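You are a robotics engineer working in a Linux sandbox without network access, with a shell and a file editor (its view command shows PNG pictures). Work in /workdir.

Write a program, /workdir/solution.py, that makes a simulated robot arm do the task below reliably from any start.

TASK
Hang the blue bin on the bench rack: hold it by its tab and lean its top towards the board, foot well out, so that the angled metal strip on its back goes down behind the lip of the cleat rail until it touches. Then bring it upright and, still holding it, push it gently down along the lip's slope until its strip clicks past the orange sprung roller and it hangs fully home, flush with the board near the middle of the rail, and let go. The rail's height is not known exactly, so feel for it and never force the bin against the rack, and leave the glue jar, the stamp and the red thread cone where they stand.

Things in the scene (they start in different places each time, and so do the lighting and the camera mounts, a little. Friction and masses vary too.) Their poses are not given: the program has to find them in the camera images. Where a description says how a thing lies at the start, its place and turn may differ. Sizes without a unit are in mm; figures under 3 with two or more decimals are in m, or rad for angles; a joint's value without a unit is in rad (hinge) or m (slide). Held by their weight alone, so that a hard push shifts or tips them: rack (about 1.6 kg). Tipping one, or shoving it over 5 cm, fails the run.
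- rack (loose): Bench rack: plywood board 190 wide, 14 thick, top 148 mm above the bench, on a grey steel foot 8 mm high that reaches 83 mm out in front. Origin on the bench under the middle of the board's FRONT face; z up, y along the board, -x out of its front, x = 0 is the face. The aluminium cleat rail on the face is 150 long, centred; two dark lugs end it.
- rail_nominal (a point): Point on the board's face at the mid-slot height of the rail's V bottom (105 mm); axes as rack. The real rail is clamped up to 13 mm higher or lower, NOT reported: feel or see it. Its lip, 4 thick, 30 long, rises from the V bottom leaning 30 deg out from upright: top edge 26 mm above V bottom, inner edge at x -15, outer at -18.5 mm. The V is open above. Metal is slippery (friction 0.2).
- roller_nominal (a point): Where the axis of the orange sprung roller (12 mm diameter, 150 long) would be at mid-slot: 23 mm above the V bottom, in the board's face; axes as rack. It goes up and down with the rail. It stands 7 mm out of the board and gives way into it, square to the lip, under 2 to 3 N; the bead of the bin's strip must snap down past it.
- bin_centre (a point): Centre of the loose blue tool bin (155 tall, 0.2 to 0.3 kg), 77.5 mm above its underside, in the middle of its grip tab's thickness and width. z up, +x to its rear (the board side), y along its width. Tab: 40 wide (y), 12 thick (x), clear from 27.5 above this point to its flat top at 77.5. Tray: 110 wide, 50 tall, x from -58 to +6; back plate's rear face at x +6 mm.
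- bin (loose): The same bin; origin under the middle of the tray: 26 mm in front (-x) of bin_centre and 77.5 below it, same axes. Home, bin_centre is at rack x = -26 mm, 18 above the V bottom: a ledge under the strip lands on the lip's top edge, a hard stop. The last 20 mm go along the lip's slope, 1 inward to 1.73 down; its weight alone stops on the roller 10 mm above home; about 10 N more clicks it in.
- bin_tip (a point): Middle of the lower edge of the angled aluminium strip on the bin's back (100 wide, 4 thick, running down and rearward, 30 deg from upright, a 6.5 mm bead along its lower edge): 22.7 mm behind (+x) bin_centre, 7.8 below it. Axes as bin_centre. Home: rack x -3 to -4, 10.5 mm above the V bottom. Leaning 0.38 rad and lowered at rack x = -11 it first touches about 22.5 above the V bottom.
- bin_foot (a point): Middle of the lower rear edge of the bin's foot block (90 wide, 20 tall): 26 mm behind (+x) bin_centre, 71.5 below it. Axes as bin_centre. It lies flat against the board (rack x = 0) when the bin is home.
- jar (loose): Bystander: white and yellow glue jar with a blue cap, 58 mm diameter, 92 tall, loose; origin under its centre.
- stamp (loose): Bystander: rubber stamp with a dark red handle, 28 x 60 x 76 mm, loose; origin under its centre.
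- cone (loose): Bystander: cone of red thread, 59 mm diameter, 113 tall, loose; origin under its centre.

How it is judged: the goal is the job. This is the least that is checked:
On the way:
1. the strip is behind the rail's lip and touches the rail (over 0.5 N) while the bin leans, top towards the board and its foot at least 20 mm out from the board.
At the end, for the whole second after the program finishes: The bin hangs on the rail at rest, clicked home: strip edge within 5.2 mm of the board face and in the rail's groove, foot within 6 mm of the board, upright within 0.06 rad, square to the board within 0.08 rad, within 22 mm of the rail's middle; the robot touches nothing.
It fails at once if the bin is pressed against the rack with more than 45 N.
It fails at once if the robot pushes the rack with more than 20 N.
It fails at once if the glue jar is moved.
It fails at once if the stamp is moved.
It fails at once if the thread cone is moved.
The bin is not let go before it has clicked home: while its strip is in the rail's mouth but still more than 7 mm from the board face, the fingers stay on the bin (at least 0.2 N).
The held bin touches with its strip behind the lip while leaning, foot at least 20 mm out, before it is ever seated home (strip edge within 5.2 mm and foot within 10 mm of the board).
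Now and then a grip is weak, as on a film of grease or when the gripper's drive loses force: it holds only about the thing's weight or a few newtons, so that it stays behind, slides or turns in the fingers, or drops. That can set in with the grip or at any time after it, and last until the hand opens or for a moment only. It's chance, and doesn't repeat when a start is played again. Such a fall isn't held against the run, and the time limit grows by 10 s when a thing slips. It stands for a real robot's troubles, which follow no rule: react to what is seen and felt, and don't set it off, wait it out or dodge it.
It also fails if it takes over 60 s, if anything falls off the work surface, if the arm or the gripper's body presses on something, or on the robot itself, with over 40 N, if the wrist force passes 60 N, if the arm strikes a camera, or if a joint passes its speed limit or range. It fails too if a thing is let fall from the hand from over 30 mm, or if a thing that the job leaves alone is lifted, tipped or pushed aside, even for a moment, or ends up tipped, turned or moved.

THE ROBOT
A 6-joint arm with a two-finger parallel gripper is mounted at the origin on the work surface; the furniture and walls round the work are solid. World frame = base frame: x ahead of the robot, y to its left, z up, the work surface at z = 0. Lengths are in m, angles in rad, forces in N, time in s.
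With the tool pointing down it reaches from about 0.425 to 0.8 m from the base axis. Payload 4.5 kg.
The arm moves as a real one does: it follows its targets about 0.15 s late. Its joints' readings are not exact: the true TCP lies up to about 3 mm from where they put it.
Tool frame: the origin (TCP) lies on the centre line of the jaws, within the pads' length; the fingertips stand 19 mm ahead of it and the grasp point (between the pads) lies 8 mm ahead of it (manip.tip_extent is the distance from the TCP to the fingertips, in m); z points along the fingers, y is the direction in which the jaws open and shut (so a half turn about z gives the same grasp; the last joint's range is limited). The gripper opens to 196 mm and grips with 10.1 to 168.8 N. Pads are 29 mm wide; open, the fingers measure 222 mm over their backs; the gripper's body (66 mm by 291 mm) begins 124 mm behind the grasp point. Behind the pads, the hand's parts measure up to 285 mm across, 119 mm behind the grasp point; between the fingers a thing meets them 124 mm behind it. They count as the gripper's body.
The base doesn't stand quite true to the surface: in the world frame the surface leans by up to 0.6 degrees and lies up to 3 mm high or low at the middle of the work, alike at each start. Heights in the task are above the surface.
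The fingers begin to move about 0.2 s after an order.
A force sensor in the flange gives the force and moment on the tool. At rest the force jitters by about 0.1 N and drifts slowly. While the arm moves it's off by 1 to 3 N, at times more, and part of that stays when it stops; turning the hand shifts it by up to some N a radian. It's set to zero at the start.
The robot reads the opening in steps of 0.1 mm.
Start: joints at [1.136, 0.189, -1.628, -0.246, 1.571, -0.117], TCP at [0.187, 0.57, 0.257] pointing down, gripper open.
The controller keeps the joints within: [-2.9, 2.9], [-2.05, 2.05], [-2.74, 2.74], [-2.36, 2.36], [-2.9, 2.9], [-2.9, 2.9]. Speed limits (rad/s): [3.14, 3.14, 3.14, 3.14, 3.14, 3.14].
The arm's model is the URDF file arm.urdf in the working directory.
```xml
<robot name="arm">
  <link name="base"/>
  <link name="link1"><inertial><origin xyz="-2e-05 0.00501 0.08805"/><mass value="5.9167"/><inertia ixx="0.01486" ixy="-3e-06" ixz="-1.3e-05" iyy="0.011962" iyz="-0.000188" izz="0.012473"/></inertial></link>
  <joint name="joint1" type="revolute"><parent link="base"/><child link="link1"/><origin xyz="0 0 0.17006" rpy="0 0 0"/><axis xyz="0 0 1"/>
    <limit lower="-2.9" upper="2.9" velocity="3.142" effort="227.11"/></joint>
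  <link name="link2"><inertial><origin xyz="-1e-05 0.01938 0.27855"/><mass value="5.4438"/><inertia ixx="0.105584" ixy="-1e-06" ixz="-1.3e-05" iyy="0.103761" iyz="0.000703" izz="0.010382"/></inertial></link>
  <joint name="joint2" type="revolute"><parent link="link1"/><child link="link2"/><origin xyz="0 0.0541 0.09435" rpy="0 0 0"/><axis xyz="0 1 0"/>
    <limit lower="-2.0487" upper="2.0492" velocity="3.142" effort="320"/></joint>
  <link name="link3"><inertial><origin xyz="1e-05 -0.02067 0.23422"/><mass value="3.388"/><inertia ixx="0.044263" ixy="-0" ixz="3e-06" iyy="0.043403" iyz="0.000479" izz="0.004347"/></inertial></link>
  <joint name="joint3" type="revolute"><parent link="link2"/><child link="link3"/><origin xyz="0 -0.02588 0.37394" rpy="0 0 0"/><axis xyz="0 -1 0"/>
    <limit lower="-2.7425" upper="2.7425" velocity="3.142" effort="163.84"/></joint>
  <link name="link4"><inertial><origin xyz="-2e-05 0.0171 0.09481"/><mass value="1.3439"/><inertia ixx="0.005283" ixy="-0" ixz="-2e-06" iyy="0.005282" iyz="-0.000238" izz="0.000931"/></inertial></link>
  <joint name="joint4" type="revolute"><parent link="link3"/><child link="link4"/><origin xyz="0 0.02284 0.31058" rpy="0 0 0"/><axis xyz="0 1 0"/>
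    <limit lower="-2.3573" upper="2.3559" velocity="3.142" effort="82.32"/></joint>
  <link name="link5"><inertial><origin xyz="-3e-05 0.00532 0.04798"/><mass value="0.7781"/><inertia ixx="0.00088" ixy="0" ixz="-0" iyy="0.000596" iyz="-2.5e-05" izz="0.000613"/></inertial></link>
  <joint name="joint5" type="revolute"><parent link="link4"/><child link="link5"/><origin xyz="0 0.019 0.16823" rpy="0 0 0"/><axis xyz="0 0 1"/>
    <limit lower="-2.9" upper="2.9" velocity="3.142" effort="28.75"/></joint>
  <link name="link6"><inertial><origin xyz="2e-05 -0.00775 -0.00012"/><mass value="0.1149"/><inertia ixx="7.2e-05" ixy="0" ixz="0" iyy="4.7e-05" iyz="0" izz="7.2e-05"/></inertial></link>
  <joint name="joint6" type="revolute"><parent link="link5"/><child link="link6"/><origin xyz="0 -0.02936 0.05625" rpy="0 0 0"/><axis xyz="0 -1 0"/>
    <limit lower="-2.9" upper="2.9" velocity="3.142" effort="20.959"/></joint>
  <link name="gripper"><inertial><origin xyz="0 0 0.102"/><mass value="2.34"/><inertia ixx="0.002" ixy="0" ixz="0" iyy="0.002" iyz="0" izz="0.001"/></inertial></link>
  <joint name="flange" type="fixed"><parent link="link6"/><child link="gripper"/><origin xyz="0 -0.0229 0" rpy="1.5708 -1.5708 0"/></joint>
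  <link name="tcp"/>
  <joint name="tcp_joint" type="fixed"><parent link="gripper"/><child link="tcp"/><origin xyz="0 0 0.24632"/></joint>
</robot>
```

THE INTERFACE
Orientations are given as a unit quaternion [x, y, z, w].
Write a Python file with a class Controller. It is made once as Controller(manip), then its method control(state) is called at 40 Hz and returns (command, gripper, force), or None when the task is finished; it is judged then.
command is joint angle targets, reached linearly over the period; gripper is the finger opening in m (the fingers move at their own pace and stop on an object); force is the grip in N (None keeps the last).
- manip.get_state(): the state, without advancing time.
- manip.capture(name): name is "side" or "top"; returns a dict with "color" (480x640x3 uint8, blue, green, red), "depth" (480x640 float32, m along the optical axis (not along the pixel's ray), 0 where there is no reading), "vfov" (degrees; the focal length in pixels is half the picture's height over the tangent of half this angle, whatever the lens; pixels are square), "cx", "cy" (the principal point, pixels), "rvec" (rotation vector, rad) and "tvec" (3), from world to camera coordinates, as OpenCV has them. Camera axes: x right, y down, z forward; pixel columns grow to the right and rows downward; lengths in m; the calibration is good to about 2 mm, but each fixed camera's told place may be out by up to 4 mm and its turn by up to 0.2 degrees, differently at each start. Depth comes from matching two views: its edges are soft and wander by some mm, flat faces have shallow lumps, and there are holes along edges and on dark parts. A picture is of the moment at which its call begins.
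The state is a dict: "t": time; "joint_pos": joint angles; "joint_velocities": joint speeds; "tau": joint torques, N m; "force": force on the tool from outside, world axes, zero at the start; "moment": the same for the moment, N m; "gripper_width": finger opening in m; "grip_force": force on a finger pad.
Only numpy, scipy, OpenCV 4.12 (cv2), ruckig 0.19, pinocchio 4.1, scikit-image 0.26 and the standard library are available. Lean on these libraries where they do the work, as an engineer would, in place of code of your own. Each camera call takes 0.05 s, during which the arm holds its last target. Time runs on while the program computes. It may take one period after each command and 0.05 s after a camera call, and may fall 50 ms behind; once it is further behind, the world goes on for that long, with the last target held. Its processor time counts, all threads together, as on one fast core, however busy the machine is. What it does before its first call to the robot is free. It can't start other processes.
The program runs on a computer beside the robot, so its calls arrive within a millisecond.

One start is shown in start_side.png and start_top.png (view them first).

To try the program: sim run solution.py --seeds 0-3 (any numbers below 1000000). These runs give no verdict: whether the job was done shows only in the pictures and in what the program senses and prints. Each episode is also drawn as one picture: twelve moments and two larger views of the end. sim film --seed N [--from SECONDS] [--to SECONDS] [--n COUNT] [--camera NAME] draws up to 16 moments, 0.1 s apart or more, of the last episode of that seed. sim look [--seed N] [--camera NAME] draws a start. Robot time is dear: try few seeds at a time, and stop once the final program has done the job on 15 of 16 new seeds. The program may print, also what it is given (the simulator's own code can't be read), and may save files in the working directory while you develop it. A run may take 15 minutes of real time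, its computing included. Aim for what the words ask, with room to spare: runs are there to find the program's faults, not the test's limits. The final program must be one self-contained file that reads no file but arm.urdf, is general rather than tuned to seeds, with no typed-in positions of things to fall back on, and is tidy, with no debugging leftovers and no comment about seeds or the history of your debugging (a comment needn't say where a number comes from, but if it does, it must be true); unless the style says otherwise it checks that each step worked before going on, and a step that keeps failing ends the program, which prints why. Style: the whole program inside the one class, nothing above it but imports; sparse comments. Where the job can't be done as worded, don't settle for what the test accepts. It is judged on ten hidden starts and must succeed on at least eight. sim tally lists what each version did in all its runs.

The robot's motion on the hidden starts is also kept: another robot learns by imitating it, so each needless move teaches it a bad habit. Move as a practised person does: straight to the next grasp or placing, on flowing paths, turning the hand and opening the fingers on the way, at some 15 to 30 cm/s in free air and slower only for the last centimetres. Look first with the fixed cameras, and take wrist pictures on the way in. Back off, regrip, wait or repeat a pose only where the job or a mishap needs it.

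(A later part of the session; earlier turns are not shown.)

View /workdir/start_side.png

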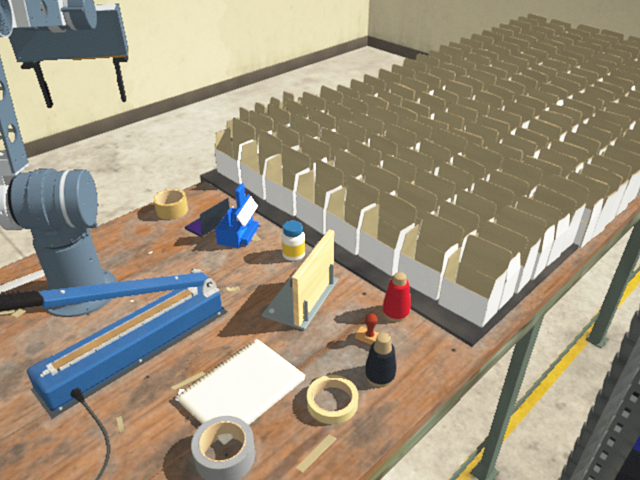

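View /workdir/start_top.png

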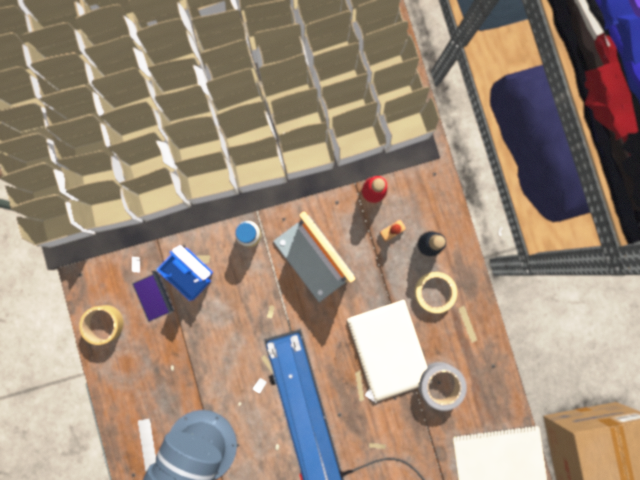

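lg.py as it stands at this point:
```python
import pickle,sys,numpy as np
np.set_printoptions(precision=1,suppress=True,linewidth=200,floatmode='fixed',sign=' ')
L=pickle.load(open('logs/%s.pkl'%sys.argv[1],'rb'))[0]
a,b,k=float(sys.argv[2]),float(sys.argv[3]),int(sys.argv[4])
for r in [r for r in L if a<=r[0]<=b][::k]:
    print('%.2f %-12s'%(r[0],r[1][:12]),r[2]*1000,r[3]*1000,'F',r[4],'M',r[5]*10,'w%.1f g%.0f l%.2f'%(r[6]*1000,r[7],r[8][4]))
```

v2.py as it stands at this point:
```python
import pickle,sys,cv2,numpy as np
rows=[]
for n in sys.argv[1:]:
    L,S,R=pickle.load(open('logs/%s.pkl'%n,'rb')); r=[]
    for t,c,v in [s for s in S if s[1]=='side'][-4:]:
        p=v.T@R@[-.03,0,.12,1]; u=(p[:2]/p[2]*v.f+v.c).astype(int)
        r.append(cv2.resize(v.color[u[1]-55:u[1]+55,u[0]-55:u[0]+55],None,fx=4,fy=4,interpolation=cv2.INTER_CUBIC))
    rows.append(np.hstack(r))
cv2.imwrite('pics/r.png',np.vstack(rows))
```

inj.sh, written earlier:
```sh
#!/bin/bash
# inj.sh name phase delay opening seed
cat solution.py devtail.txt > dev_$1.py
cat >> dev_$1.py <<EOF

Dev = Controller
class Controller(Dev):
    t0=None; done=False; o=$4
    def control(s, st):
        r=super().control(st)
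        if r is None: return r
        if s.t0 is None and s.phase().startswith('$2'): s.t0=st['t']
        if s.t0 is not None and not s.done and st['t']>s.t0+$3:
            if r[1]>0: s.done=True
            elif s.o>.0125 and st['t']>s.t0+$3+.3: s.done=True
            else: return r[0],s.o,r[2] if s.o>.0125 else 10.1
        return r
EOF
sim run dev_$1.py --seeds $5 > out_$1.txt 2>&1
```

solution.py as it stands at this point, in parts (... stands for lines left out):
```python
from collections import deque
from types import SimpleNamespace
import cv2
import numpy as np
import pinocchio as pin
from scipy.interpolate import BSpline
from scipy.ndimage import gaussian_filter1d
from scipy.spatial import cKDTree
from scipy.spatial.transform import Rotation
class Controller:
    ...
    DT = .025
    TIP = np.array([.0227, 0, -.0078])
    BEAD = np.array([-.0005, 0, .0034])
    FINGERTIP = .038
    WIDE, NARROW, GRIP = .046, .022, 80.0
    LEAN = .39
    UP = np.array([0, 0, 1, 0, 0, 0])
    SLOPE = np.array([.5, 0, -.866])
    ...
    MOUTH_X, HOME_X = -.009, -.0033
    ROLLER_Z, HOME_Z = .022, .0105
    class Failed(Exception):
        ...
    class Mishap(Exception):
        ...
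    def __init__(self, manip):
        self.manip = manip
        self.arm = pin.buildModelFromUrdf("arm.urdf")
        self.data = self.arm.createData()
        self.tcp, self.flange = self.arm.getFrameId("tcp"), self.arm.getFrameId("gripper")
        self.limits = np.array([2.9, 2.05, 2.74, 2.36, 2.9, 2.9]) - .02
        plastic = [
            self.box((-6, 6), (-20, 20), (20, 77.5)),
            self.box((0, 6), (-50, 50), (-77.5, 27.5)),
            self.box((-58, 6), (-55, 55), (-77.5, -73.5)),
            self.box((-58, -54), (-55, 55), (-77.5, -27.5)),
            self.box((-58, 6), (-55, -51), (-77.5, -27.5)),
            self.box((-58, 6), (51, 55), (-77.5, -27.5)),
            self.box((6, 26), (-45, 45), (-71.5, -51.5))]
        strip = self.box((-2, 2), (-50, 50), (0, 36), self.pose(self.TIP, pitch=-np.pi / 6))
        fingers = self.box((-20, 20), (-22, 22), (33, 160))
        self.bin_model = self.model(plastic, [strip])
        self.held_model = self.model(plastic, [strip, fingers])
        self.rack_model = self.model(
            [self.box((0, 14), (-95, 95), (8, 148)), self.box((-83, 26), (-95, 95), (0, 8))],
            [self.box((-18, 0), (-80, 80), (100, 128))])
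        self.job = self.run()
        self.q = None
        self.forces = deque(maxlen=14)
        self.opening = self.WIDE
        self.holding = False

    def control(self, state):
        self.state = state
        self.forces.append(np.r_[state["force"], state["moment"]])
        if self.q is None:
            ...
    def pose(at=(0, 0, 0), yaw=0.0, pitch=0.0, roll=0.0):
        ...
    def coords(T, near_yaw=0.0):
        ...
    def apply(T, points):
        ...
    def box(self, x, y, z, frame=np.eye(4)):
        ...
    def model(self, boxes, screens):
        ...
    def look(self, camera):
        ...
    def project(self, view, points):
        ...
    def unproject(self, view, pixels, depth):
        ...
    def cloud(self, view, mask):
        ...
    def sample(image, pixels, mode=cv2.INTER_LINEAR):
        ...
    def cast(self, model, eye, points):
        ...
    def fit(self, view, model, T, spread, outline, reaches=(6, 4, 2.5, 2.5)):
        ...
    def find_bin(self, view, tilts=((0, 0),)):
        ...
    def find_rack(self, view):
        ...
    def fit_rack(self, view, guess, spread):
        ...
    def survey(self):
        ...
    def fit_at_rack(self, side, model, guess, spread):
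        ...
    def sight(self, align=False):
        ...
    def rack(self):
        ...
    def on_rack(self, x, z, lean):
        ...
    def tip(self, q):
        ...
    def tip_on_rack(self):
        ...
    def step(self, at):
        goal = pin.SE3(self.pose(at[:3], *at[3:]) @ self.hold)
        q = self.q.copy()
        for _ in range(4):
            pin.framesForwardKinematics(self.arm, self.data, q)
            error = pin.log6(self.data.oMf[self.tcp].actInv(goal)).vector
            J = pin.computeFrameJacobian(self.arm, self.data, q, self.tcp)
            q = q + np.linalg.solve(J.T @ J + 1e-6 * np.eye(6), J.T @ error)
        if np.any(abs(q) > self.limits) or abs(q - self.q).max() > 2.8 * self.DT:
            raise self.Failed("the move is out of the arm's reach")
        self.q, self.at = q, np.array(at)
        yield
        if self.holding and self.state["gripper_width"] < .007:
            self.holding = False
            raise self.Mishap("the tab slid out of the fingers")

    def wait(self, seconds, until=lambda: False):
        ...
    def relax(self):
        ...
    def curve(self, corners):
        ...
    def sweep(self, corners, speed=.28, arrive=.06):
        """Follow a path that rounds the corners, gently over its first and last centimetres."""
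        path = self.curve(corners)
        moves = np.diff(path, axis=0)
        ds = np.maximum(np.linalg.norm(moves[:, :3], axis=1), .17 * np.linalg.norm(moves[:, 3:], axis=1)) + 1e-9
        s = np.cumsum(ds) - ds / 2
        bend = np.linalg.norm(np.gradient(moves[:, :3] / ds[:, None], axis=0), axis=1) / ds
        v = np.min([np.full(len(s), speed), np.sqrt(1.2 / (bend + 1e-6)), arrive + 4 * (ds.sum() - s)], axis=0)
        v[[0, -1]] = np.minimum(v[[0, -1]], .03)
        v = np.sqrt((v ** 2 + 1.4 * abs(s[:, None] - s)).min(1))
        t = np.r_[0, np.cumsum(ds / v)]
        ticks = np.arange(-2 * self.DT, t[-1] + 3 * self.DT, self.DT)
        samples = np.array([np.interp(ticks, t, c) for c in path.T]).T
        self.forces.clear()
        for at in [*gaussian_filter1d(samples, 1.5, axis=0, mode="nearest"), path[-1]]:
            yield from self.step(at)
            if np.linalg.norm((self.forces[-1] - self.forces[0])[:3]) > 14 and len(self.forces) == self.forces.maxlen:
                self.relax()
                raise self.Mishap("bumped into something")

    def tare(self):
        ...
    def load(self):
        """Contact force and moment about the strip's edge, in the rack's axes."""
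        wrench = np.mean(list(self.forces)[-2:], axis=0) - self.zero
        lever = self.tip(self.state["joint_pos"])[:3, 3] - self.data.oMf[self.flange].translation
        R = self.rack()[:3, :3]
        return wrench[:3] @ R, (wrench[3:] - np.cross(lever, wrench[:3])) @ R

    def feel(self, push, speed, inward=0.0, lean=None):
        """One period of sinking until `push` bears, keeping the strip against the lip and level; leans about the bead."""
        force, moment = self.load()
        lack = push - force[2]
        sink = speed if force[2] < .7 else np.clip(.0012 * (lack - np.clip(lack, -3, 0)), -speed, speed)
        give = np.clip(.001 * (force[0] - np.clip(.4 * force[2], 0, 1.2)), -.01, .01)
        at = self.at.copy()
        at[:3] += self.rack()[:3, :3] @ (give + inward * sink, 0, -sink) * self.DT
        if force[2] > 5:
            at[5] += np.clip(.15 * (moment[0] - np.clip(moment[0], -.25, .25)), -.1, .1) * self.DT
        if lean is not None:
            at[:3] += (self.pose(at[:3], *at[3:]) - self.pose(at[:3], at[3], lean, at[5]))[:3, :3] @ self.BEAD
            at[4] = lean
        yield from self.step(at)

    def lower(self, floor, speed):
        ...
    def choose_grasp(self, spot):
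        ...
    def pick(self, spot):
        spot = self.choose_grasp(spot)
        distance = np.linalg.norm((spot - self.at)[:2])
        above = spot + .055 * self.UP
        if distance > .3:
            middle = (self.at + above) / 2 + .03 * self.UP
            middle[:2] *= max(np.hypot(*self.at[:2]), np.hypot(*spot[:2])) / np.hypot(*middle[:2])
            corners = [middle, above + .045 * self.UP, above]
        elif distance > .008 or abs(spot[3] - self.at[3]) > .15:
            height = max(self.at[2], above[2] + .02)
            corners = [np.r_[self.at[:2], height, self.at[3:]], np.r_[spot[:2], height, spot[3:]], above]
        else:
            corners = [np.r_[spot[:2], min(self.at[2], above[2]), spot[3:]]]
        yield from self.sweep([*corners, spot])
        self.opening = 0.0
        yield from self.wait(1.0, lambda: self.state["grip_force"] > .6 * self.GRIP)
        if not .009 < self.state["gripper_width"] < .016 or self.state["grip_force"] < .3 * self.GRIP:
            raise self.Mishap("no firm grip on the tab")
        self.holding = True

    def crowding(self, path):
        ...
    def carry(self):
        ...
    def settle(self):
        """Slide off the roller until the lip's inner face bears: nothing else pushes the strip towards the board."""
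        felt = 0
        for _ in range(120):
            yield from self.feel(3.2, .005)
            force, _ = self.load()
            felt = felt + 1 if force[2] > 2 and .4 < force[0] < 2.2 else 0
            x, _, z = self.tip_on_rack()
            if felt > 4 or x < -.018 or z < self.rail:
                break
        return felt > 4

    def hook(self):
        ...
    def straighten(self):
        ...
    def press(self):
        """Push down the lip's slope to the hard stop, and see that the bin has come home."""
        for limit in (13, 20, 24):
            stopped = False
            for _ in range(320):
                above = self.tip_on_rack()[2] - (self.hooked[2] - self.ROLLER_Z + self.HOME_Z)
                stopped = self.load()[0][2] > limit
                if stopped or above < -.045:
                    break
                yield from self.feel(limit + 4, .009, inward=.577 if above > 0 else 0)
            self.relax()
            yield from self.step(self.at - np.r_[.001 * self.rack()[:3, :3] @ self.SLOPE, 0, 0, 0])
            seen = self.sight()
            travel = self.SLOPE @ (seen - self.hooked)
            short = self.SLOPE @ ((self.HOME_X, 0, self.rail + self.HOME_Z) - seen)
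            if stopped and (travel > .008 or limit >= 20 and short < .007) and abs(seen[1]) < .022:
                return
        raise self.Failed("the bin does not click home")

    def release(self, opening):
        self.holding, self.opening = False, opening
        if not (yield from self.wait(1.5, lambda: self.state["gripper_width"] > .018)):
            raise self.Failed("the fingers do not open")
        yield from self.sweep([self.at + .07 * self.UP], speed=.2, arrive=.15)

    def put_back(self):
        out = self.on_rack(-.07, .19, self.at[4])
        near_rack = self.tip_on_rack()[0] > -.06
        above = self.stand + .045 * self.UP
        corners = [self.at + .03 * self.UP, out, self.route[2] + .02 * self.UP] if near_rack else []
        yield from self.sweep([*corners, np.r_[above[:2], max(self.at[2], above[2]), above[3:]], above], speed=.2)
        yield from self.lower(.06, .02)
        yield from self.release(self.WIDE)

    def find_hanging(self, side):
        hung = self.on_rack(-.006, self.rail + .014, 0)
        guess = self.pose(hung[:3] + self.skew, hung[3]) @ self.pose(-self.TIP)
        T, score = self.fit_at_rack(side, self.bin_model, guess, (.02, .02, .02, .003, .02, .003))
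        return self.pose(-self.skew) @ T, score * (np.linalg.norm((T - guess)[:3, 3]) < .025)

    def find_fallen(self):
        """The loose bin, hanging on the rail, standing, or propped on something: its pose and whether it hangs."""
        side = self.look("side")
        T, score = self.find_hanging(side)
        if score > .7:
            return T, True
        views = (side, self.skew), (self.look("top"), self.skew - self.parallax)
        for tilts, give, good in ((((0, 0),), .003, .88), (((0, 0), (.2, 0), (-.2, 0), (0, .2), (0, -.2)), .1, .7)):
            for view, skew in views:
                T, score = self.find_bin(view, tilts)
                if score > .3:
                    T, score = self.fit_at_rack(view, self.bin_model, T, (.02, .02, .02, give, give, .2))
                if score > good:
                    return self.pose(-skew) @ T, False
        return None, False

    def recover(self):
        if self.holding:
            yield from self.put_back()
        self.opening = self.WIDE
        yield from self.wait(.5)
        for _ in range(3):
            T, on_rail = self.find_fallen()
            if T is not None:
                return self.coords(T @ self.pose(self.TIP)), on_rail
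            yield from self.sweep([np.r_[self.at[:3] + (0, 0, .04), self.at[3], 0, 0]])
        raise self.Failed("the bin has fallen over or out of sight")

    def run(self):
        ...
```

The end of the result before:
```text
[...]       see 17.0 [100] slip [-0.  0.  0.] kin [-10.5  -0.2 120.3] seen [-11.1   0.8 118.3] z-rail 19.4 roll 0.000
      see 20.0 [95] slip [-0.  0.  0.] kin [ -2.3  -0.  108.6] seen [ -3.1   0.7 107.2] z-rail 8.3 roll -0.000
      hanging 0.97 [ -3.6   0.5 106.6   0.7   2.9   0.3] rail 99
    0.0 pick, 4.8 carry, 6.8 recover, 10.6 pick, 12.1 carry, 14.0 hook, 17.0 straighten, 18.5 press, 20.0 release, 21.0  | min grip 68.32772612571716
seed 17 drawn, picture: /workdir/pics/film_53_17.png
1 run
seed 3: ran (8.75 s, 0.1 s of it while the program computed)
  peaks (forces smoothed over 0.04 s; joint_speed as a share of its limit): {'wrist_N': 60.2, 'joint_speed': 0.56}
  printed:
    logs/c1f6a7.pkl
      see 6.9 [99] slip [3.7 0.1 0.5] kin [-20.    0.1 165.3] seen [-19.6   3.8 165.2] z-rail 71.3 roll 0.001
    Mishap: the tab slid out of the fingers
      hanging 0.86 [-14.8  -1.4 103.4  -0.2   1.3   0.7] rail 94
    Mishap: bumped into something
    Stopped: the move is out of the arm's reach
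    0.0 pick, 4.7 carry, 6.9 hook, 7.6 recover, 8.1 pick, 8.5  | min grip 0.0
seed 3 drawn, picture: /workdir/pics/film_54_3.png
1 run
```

```bash
cd /workdir; python3 lg.py bf3808 7.2 11.3 4; python3 lg.py c1f6a7 7.2 9 2; sim film --seed 3 --from 7.1 --to 8.7 --n 9; python3 v2.py bf3808 2>&1 | tail -1; python3 - <<'E'
import pickle,cv2,numpy as np
L,S,R=pickle.load(open('/workdir/logs/c1f6a7.pkl','rb')); r=[]
for t,c,v in [s for s in S if s[1]=='side']:
    p=v.T@R@[-.03,0,.14,1]; u=(p[:2]/p[2]*v.f+v.c).astype(int)
    r.append(cv2.resize(v.color[u[1]-60:u[1]+60,u[0]-55:u[0]+55],None,fx=5,fy=5,interpolation=cv2.INTER_CUBIC))
cv2.imwrite('/workdir/pics/f.png',np.hstack(r))
E
```

View /workdir/pics/f.png

```text
7.21 hook/sweep   [-15.5  -0.0 138.4] [-15.6  -0.3 142.3] F [-2.5 -2.4 -2.8] M [ -0.9 -12.7  -0.5] w11.7 g80 l0.39
7.31 hook/lower   [-15.5  -0.0 137.8] [-15.5  -0.2 139.6] F [-2.0 -1.8 -3.5] M [ -0.4 -12.9  -0.4] w11.7 g80 l0.39
7.41 hook/lower   [-15.5  -0.0 136.9] [-15.5  -0.1 138.4] F [-3.0 -2.2 -2.9] M [ -0.8 -12.2  -0.6] w11.7 g80 l0.39
7.51 hook/lower   [-15.5  -0.0 136.0] [-15.4   0.0 137.6] F [-2.9 -2.0 -2.0] M [ -0.8 -12.1  -0.5] w11.7 g80 l0.39
7.61 hook/lower   [-15.5  -0.0 135.1] [-15.4   0.0 136.7] F [-2.0 -2.3 -1.9] M [ -0.9 -12.5  -0.5] w11.7 g80 l0.39
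7.71 hook/lower   [-15.5  -0.0 134.2] [-15.5   0.0 135.7] F [-2.4 -1.9 -2.4] M [ -0.8 -12.5  -0.5] w11.7 g80 l0.39
7.81 hook/settle/ [-15.5  -0.0 133.5] [-15.4   0.0 134.9] F [-2.8 -1.8  0.7] M [-1.1 -7.4 -0.9] w11.7 g80 l0.39
7.91 hook/settle/ [-15.6  -0.0 133.5] [-14.8   0.1 134.6] F [-1.9 -1.4  5.0] M [-2.5 -5.3 -0.1] w11.7 g80 l0.39
8.06 straighten/f [-15.6  -0.0 133.8] [-14.4   0.3 134.5] F [-1.2 -3.0  6.3] M [-5.1 -7.3  0.9] w11.7 g80 l0.39
8.16 straighten/f [-15.6  -0.0 134.1] [-14.5   0.2 134.5] F [-1.0 -2.9  7.2] M [-5.2 -6.9  1.0] w11.7 g80 l0.38
8.26 straighten/f [-15.4  -0.0 134.4] [-14.2   0.4 134.4] F [ 0.2 -2.2  8.4] M [-4.3 -7.4  0.5] w11.7 g80 l0.36
8.36 straighten/f [-15.2   0.0 134.7] [-14.2   0.4 134.4] F [ 0.1 -2.5  7.1] M [-4.0 -9.4  0.5] w11.7 g80 l0.34
8.46 straighten/f [-14.9   0.0 134.9] [-14.1   0.3 134.4] F [-0.6 -2.8  3.8] M [ -3.3 -11.7  -0.1] w11.7 g80 l0.31
8.56 straighten/f [-14.6  -0.0 135.0] [-14.0   0.4 134.5] F [ 0.3 -2.0  2.7] M [ -2.9 -14.2   0.1] w11.7 g80 l0.27
8.66 straighten/f [-14.3   0.0 135.0] [-13.9   0.3 134.4] F [ 0.4 -3.1  2.4] M [ -3.3 -12.4  -0.0] w11.7 g80 l0.22
8.76 straighten/f [-14.0   0.0 135.0] [-13.7   0.4 134.5] F [-0.1 -2.6  2.8] M [-3.4 -9.3 -0.1] w11.7 g80 l0.18
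8.86 straighten/f [-13.8  -0.0 135.0] [-13.5   0.4 134.4] F [-0.7 -2.4  3.5] M [-3.8 -5.8 -0.2] w11.7 g80 l0.13
8.96 straighten/f [-13.7  -0.0 135.0] [-13.3   0.4 134.4] F [-1.3 -2.9  2.5] M [-4.0 -3.6 -0.4] w11.7 g80 l0.09
9.06 straighten/f [-13.6  -0.0 135.0] [-13.2   0.4 134.5] F [-1.7 -1.6  2.0] M [-3.3 -3.9 -0.7] w11.7 g80 l0.06
9.16 straighten/f [-13.5  -0.0 135.0] [-13.1   0.4 134.5] F [-0.7 -2.0  2.9] M [-3.0 -5.5 -0.6] w11.7 g80 l0.03
9.26 straighten/f [-13.4  -0.0 135.0] [-13.1   0.5 134.5] F [-0.8 -2.3  1.6] M [-2.4 -4.7 -0.7] w11.7 g80 l0.01
9.36 straighten/f [-13.3  -0.0 135.0] [-13.1   0.5 134.6] F [-1.0 -2.0  2.3] M [-2.1 -3.9 -0.6] w11.7 g80 l0.00
9.46 press/feel   [-13.0  -0.0 134.6] [-13.1   0.5 134.6] F [-1.4 -1.8  1.5] M [-1.5 -2.9 -0.7] w11.7 g80 l0.00
9.56 press/feel   [-12.5  -0.0 133.7] [-13.1   0.5 134.5] F [-2.8 -2.0  3.8] M [-1.3  2.3 -0.8] w11.7 g80 l0.00
9.66 press/feel   [-12.3  -0.0 132.8] [-12.6   0.5 134.5] F [-5.7 -2.4  7.5] M [-2.6 11.0 -2.3] w11.7 g80 l0.00
9.76 press/feel   [-12.5  -0.0 132.1] [-12.1   0.6 134.6] F [-8.3 -2.4 10.3] M [-4.8 18.4 -2.8] w11.7 g80 l0.00
9.91 press/feel   [-12.4   0.6 135.0] [-11.7   0.6 134.6] F [-5.6 -2.7  7.1] M [-6.3 11.6 -2.4] w11.7 g80 l-0.00
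10.01 press/feel   [-12.0   0.6 134.1] [-12.1   0.5 134.6] F [-1.4 -2.2  1.4] M [-2.4 -0.8 -0.9] w11.7 g80 l-0.00
10.11 press/feel   [-11.5   0.6 133.2] [-12.1   0.5 134.6] F [-1.5 -2.4  2.0] M [-2.5 -1.6 -1.0] w11.7 g80 l-0.00
10.21 press/feel   [-11.2   0.6 132.3] [-11.7   0.6 134.5] F [-7.8 -2.2  9.4] M [-4.1 18.3 -2.5] w11.7 g80 l-0.00
10.31 press/feel   [-11.4   0.6 131.4] [-10.8   0.7 134.5] F [-8.2 -3.4 12.4] M [-7.9 18.5 -1.8] w11.7 g80 l-0.00
10.41 press/feel   [-11.7   0.6 130.5] [-10.1   0.9 134.4] F [-9.2 -3.2 16.6] M [-8.5 20.7 -1.7] w11.7 g80 l-0.00
10.56 press/feel   [-10.4   0.9 134.9] [ -9.6   0.9 134.5] F [-6.0 -3.1  9.2] M [-7.1 10.6 -1.7] w11.7 g80 l-0.01
10.66 press/feel   [-10.0   0.9 134.0] [-10.1   0.9 134.4] F [-1.2 -2.2  2.5] M [-3.3 -3.1 -0.9] w11.7 g80 l-0.01
10.76 press/feel   [ -9.4   0.9 133.1] [-10.0   0.9 134.5] F [-0.7 -2.1  2.3] M [-2.7 -3.9 -0.8] w11.7 g80 l-0.01
10.86 press/feel   [ -9.2   0.9 132.2] [ -9.6   1.1 134.5] F [-9.1 -2.6 12.7] M [-6.2 19.1 -2.4] w11.7 g80 l-0.01
10.96 press/feel   [ -9.4   0.9 131.3] [ -8.8   1.2 134.4] F [-9.1 -3.5 14.8] M [-7.8 18.8 -1.8] w11.7 g80 l-0.01
11.06 press/feel   [ -9.8   0.9 130.4] [ -8.1   1.3 134.4] F [-10.0  -3.6  18.2] M [-8.3 21.3 -2.0] w11.7 g80 l-0.01
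11.16 press/feel   [-10.2   0.9 129.7] [ -7.7   1.4 134.3] F [-10.5  -3.6  21.9] M [-9.0 22.9 -1.8] w11.7 g80 l-0.01
7.20 hook/sweep   [-11.3   1.1 152.4] [-15.3   3.2 162.8] F [ 0.4  0.1 -2.7] M [  0.2 -13.6  -0.2] w11.7 g80 l0.39
7.25 hook/sweep   [-10.5   0.7 148.5] [-13.6   2.7 160.6] F [ 0.8 -0.5  0.2] M [ -0.1 -10.1  -0.3] w13.3 g0 l0.39
7.30 hook/sweep   [-10.0   0.5 144.5] [-12.1   2.2 157.6] F [ 0.8 -0.6 -0.6] M [ -0.2 -10.7   0.1] w17.6 g0 l0.39
7.35 hook/sweep   [ -9.6   0.3 140.6] [-11.1   1.8 153.9] F [ 0.9 -0.6 -0.5] M [ -0.1 -10.4  -0.1] w19.2 g0 l0.39
7.40 hook/sweep   [ -9.3   0.2 137.0] [-10.5   1.3 149.9] F [ 0.8 -0.4 -0.9] M [ -0.3 -10.7  -0.1] w19.7 g0 l0.39
7.45 hook/sweep   [ -9.2   0.1 133.9] [-10.1   0.9 145.8] F [ 0.4 -0.7 -0.7] M [ -0.2 -10.7   0.2] w19.9 g0 l0.39
7.50 hook/sweep   [ -9.1   0.0 131.4] [ -9.7   0.6 141.9] F [ 1.7  0.1 -0.8] M [ -0.2 -10.8  -0.2] w20.0 g0 l0.39
7.55 hook/sweep   [ -9.0   0.0 129.3] [ -9.5   0.4 138.2] F [ 1.5 -0.5 -1.7] M [ -0.2 -11.0  -0.1] w18.3 g0 l0.39
7.60 hook/sweep   [ -9.0   0.0 127.6] [ -9.4   0.2 135.0] F [ 1.2 -0.6 -0.8] M [ -0.1 -11.0  -0.1] w11.0 g0 l0.39
7.65 recover/wait [ -9.0   0.0 127.6] [ -8.5   0.2 133.6] F [-5.7 -0.8 47.2] M [-1.7 60.9  0.4] w4.0 g22 l0.39
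7.70 recover/wait [ -9.0   0.0 127.6] [ -5.5   0.2 134.2] F [-2.1 -1.1 46.5] M [-1.4 52.2  0.3] w1.5 g21 l0.39
7.75 recover/wait [ -9.0   0.0 127.6] [ -4.2   0.3 134.4] F [-4.1 -1.0 50.8] M [-1.6 60.6  0.4] w0.7 g23 l0.39
7.80 recover/wait [ -9.0   0.0 127.6] [ -3.7   0.2 134.5] F [-4.4 -1.2 52.0] M [-1.6 63.1  0.4] w0.5 g24 l0.39
7.85 recover/wait [ -9.0   0.0 127.6] [ -3.6   0.2 134.3] F [ 2.6 -0.7 37.5] M [-0.6 29.5  0.0] w2.2 g18 l0.39
7.90 recover/wait [ -9.0   0.0 127.6] [ -4.4   0.2 133.1] F [ 0.7 -0.7 21.6] M [ 0.6 15.3 -0.4] w9.6 g10 l0.39
7.95 recover/wait [ -9.0   0.0 127.6] [ -5.1   0.2 131.7] F [ 10.8   0.0  11.5] M [  1.0 -22.3  -0.6] w19.3 g7 l0.39
8.00 recover/wait [ -9.0   0.0 127.6] [ -5.9   0.1 130.3] F [ 5.9 -0.8  1.0] M [ -0.0 -21.9  -0.0] w29.9 g2 l0.39
8.05 recover/wait [ -9.0   0.0 127.6] [ -7.2   0.0 128.9] F [ 1.5 -0.4 -0.5] M [  0.0 -10.6  -0.1] w39.7 g0 l0.39
8.10 recover/wait [ -9.0   0.0 127.6] [ -8.2   0.0 128.0] F [ 2.5 -0.6  0.3] M [  0.0 -12.1  -0.1] w43.8 g1 l0.39
8.20 pick/sweep   [ -9.1  -3.7 127.5] [ -8.6  -3.7 127.6] F [ 2.2 -0.7 -0.1] M [ -0.1 -11.4  -0.1] w45.7 g1 l0.39
8.25 pick/sweep   [ -9.2  -3.6 127.5] [ -8.7  -3.7 127.5] F [ 2.3 -0.4  0.2] M [  0.3 -11.5  -0.4] w45.9 g1 l0.38
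8.30 pick/sweep   [ -9.4  -3.5 127.5] [ -8.7  -3.7 127.4] F [ 5.2 -0.4  9.0] M [ 0.7 -6.5 -0.3] w45.9 g5 l0.37
8.35 pick/sweep   [ -9.8  -3.4 127.4] [ -8.5  -3.7 127.4] F [ 6.3 -0.3 11.9] M [ 0.5 -3.8 -0.3] w45.9 g7 l0.34
8.40 pick/sweep   [-10.4  -3.2 127.1] [ -8.2  -3.7 127.6] F [ 0.7 -1.0 25.6] M [-0.0 32.2 -0.3] w44.5 g14 l0.30
8.45 pick/sweep   [-11.1  -2.9 126.5] [ -7.7  -3.7 129.2] F [-4.5 -0.9 49.2] M [-0.7 67.5  0.0] w37.2 g26 l0.25
8.50 pick/sweep   [-11.9  -2.6 125.3] [ -5.7  -3.7 131.4] F [-2.4 -0.7 51.9] M [-0.8 62.3 -0.0] w30.2 g26 l0.20
picture: /workdir/pics/part_3_3.png
```

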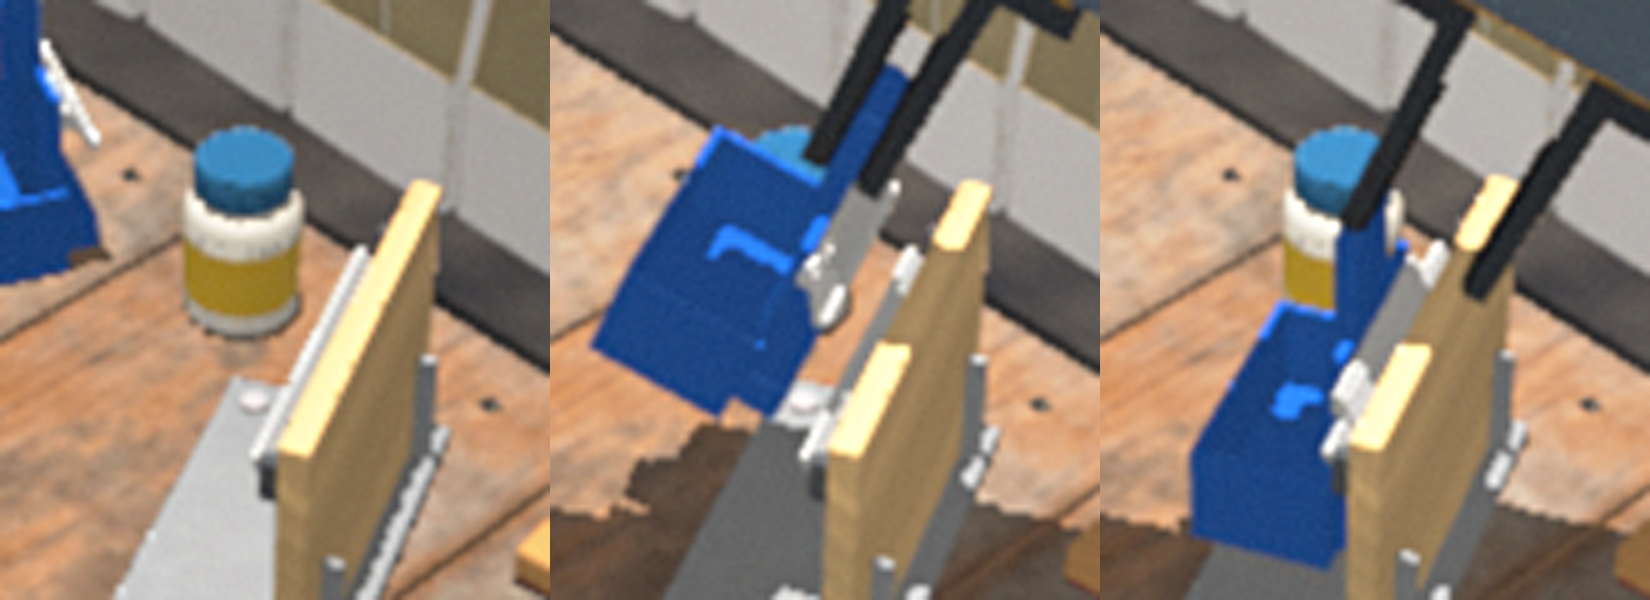

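```bash
cd /workdir; python3 - <<'E'
s=open('solution.py').read()
def rep(a,b,n=1):
    global s
    assert s.count(a)==n,(s.count(a),a); s=s.replace(a,b)
def between(a,b,new):
    global s
    i=s.index(a); j=s.index(b,i); s=s[:i]+new+s[j:]
rep('''        if np.any(abs(q) > self.limits) or abs(q - self.q).max() > 2.8 * self.DT:
            raise self.Failed("the move is out of the arm's reach")
        self.q, self.at = q, np.array(at)
''','''        if np.any(abs(q) > self.limits) or np.linalg.norm(error) > .002:
            raise self.Failed("the move is out of the arm's reach")
        self.q = self.q + (q - self.q) / max(1, abs(q - self.q).max() / (2.6 * self.DT))
        self.at = np.array(at)
''')
between("            yield from self.step(at)\n            if np.linalg.norm((self.forces","                self.relax()\n                raise",'''            heading = (at - self.at)[:3] / (np.linalg.norm((at - self.at)[:3]) + 1e-6)
            yield from self.step(at)
            if heading[2] < .7 and heading @ (self.forces[0] - self.forces[-1])[:3] > 13:
''')
rep("def feel(self, push, speed, inward=0.0, lean=None):","def feel(self, push, speed, hug=1.2, inward=0.0, lean=None):")
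rep('''"""One period of sinking until `push` bears, keeping the strip against the lip and level; leans about the bead."""''','''"""One period of sinking until `push` bears, with up to `hug` against the lip; leans about the bead."""''')
rep("np.clip(.4 * force[2], 0, 1.2)","np.clip(.8 * force[2], 0, hug)")
rep("self.feel(3.2, .005)","self.feel(3.0, .005, hug=4)")
rep("force[2] > 2 and .4 < force[0] < 2.2 else 0","force[2] > 2 and .5 < force[0] / force[2] < 1.1 else 0")
rep("nothing else pushes the strip towards the board.","nothing else pushes so hard towards the board.")
rep("felt > 4","felt > 3",2)
rep("(13, 20, 24)","(13, 20)")
rep('raise self.Failed("the bin does not click home")','raise self.Mishap("the bin does not click home")')
between("    def put_back(","    def find_hanging(",'''    def put_back(self):
        corners = []
        if self.tip_on_rack()[0] > -.06:
            unhooked = self.at + .03 * self.UP
            unhooked[:2] -= .017 * (1 - self.at[4] / self.LEAN) * self.rack()[:2, 0]
            corners = [unhooked, self.on_rack(-.07, .19, self.at[4]), self.route[2] + .02 * self.UP]
        above = self.stand + .045 * self.UP
        yield from self.sweep([*corners, np.r_[above[:2], max(self.at[2], above[2]), above[3:]], above], speed=.2)
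        if not (yield from self.lower(.06, .02)):
            raise self.Failed("cannot feel the bench under the bin")
        yield from self.release(self.WIDE)

    def track_rack(self, side):
        T, score = self.fit_rack(side, self.rack_seen, (.02, .02, .002, .001, .001, .05))
        move = self.coords(np.linalg.inv(self.rack_seen) @ T)
        if score > .6 and (abs(move[0]) > .003 or abs(move[3]) > .02):
            self.rack_seen, self.rack_yaw = T, self.rack_yaw + move[3]

''')
rep('''        side = self.look("side")
        T, score = self.find_hanging(side)
''','''        side = self.look("side")
        self.track_rack(side)
        T, score = self.find_hanging(side)
''')
rep('''        self.opening = self.WIDE
        yield from self.wait(.5)
''','''        self.opening = self.WIDE
        x, _, z = self.tip_on_rack()
        if x > -.06 and z < .19:
            self.relax()
            yield from self.sweep([self.at + (.195 - z) * self.UP], arrive=.15)
        yield from self.wait(.5)
''')
rep("elif distance > .008 or abs(spot[3] - self.at[3]) > .15:","elif distance > .008 or abs(spot - self.at)[3:].max() > .1:")
open('solution.py','w').write(s)
E
cat solution.py devtail.txt > dev_m.py; echo "Controller.MOUTH_X=-.0155" >> dev_m.py
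sim run dev_m.py --seeds 16; ./inj.sh a hook 0.1 .016 3; cat out_a.txt
```

```text
seed 16: ran (16.27 s, 0.1 s of it while the program computed)
  peaks (forces smoothed over 0.04 s; joint_speed as a share of its limit): {'wrist_N': 17.83, 'joint_speed': 0.41}
  printed:
    logs/89357d.pkl
      see 6.6 [96] slip [-1.5 -0.7  0.6] kin [-20.1  -0.1 165.2] seen [-18.7  -1.6 163.8] z-rail 56.6 roll 0.001
    The strip did not land behind the lip; trying again.
      see 9.2 [95] slip [ 0.2 -0.5  0.2] kin [-17.    0.2 161.3] seen [-17.    0.4 160.7] z-rail 53.5 roll 0.000
      see 10.7 [100] slip [0. 0. 0.] kin [-11.8   0.  133.2] seen [-10.8  -0.8 133.8] z-rail 26.6 roll 0.000
      see 13.9 [97] slip [0. 0. 0.] kin [ -1.5   0.  118.5] seen [ -4.4   0.3 117.2] z-rail 9.9 roll -0.000
      hanging 0.88 [ -3.8  -0.9 118.5   0.6   0.4   0.4] rail 107
    0.0 pick, 4.3 carry, 6.6 hook, 10.7 straighten, 12.1 press, 13.9 release, 14.9  | min grip 17.151859402656555
seed 16 drawn, picture: /workdir/pics/film_55_16.png
1 run
seed 3: ran (15.47 s, 0.1 s of it while the program computed)
  peaks (forces smoothed over 0.04 s; joint_speed as a share of its limit): {'wrist_N': 33.06, 'joint_speed': 0.67}
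  printed:
    logs/0c4aa5.pkl
      see 6.9 [99] slip [3.7 0.1 0.5] kin [-20.    0.1 165.3] seen [-19.6   3.8 165.2] z-rail 71.3 roll 0.001
    Mishap: the tab slid out of the fingers
      hanging 0.98 [ -3.5  -5.3 102.5   0.1   4.8   0.6] rail 94
      see 10.7 [99] slip [-0.  0.  0.] kin [ -3.2  -5.5 102.9] seen [ -3.1  -5.5 103.5] z-rail 9.6 roll 0.001
      see 12.4 [98] slip [-0.  0.  0.] kin [ -2.5  -5.4 102.9] seen [ -3.   -5.8 103.8] z-rail 9.9 roll 0.000
      see 13.1 [99] slip [-0.  0.  0.] kin [ -0.1  -5.2 102.9] seen [ -1.   -5.4 103.9] z-rail 10.0 roll 0.000
      hanging 0.98 [ -0.9  -5.7 103.2  -0.2   7.4   0.5] rail 94
    0.0 pick, 4.7 carry, 6.9 hook, 7.6 recover, 8.8 pick, 10.4 wait, 10.7 straighten, 12.2 press, 13.1 release, 14.1  | min grip 0.0
seed 3 drawn, picture: /workdir/pics/film_56_3.png
1 run
```

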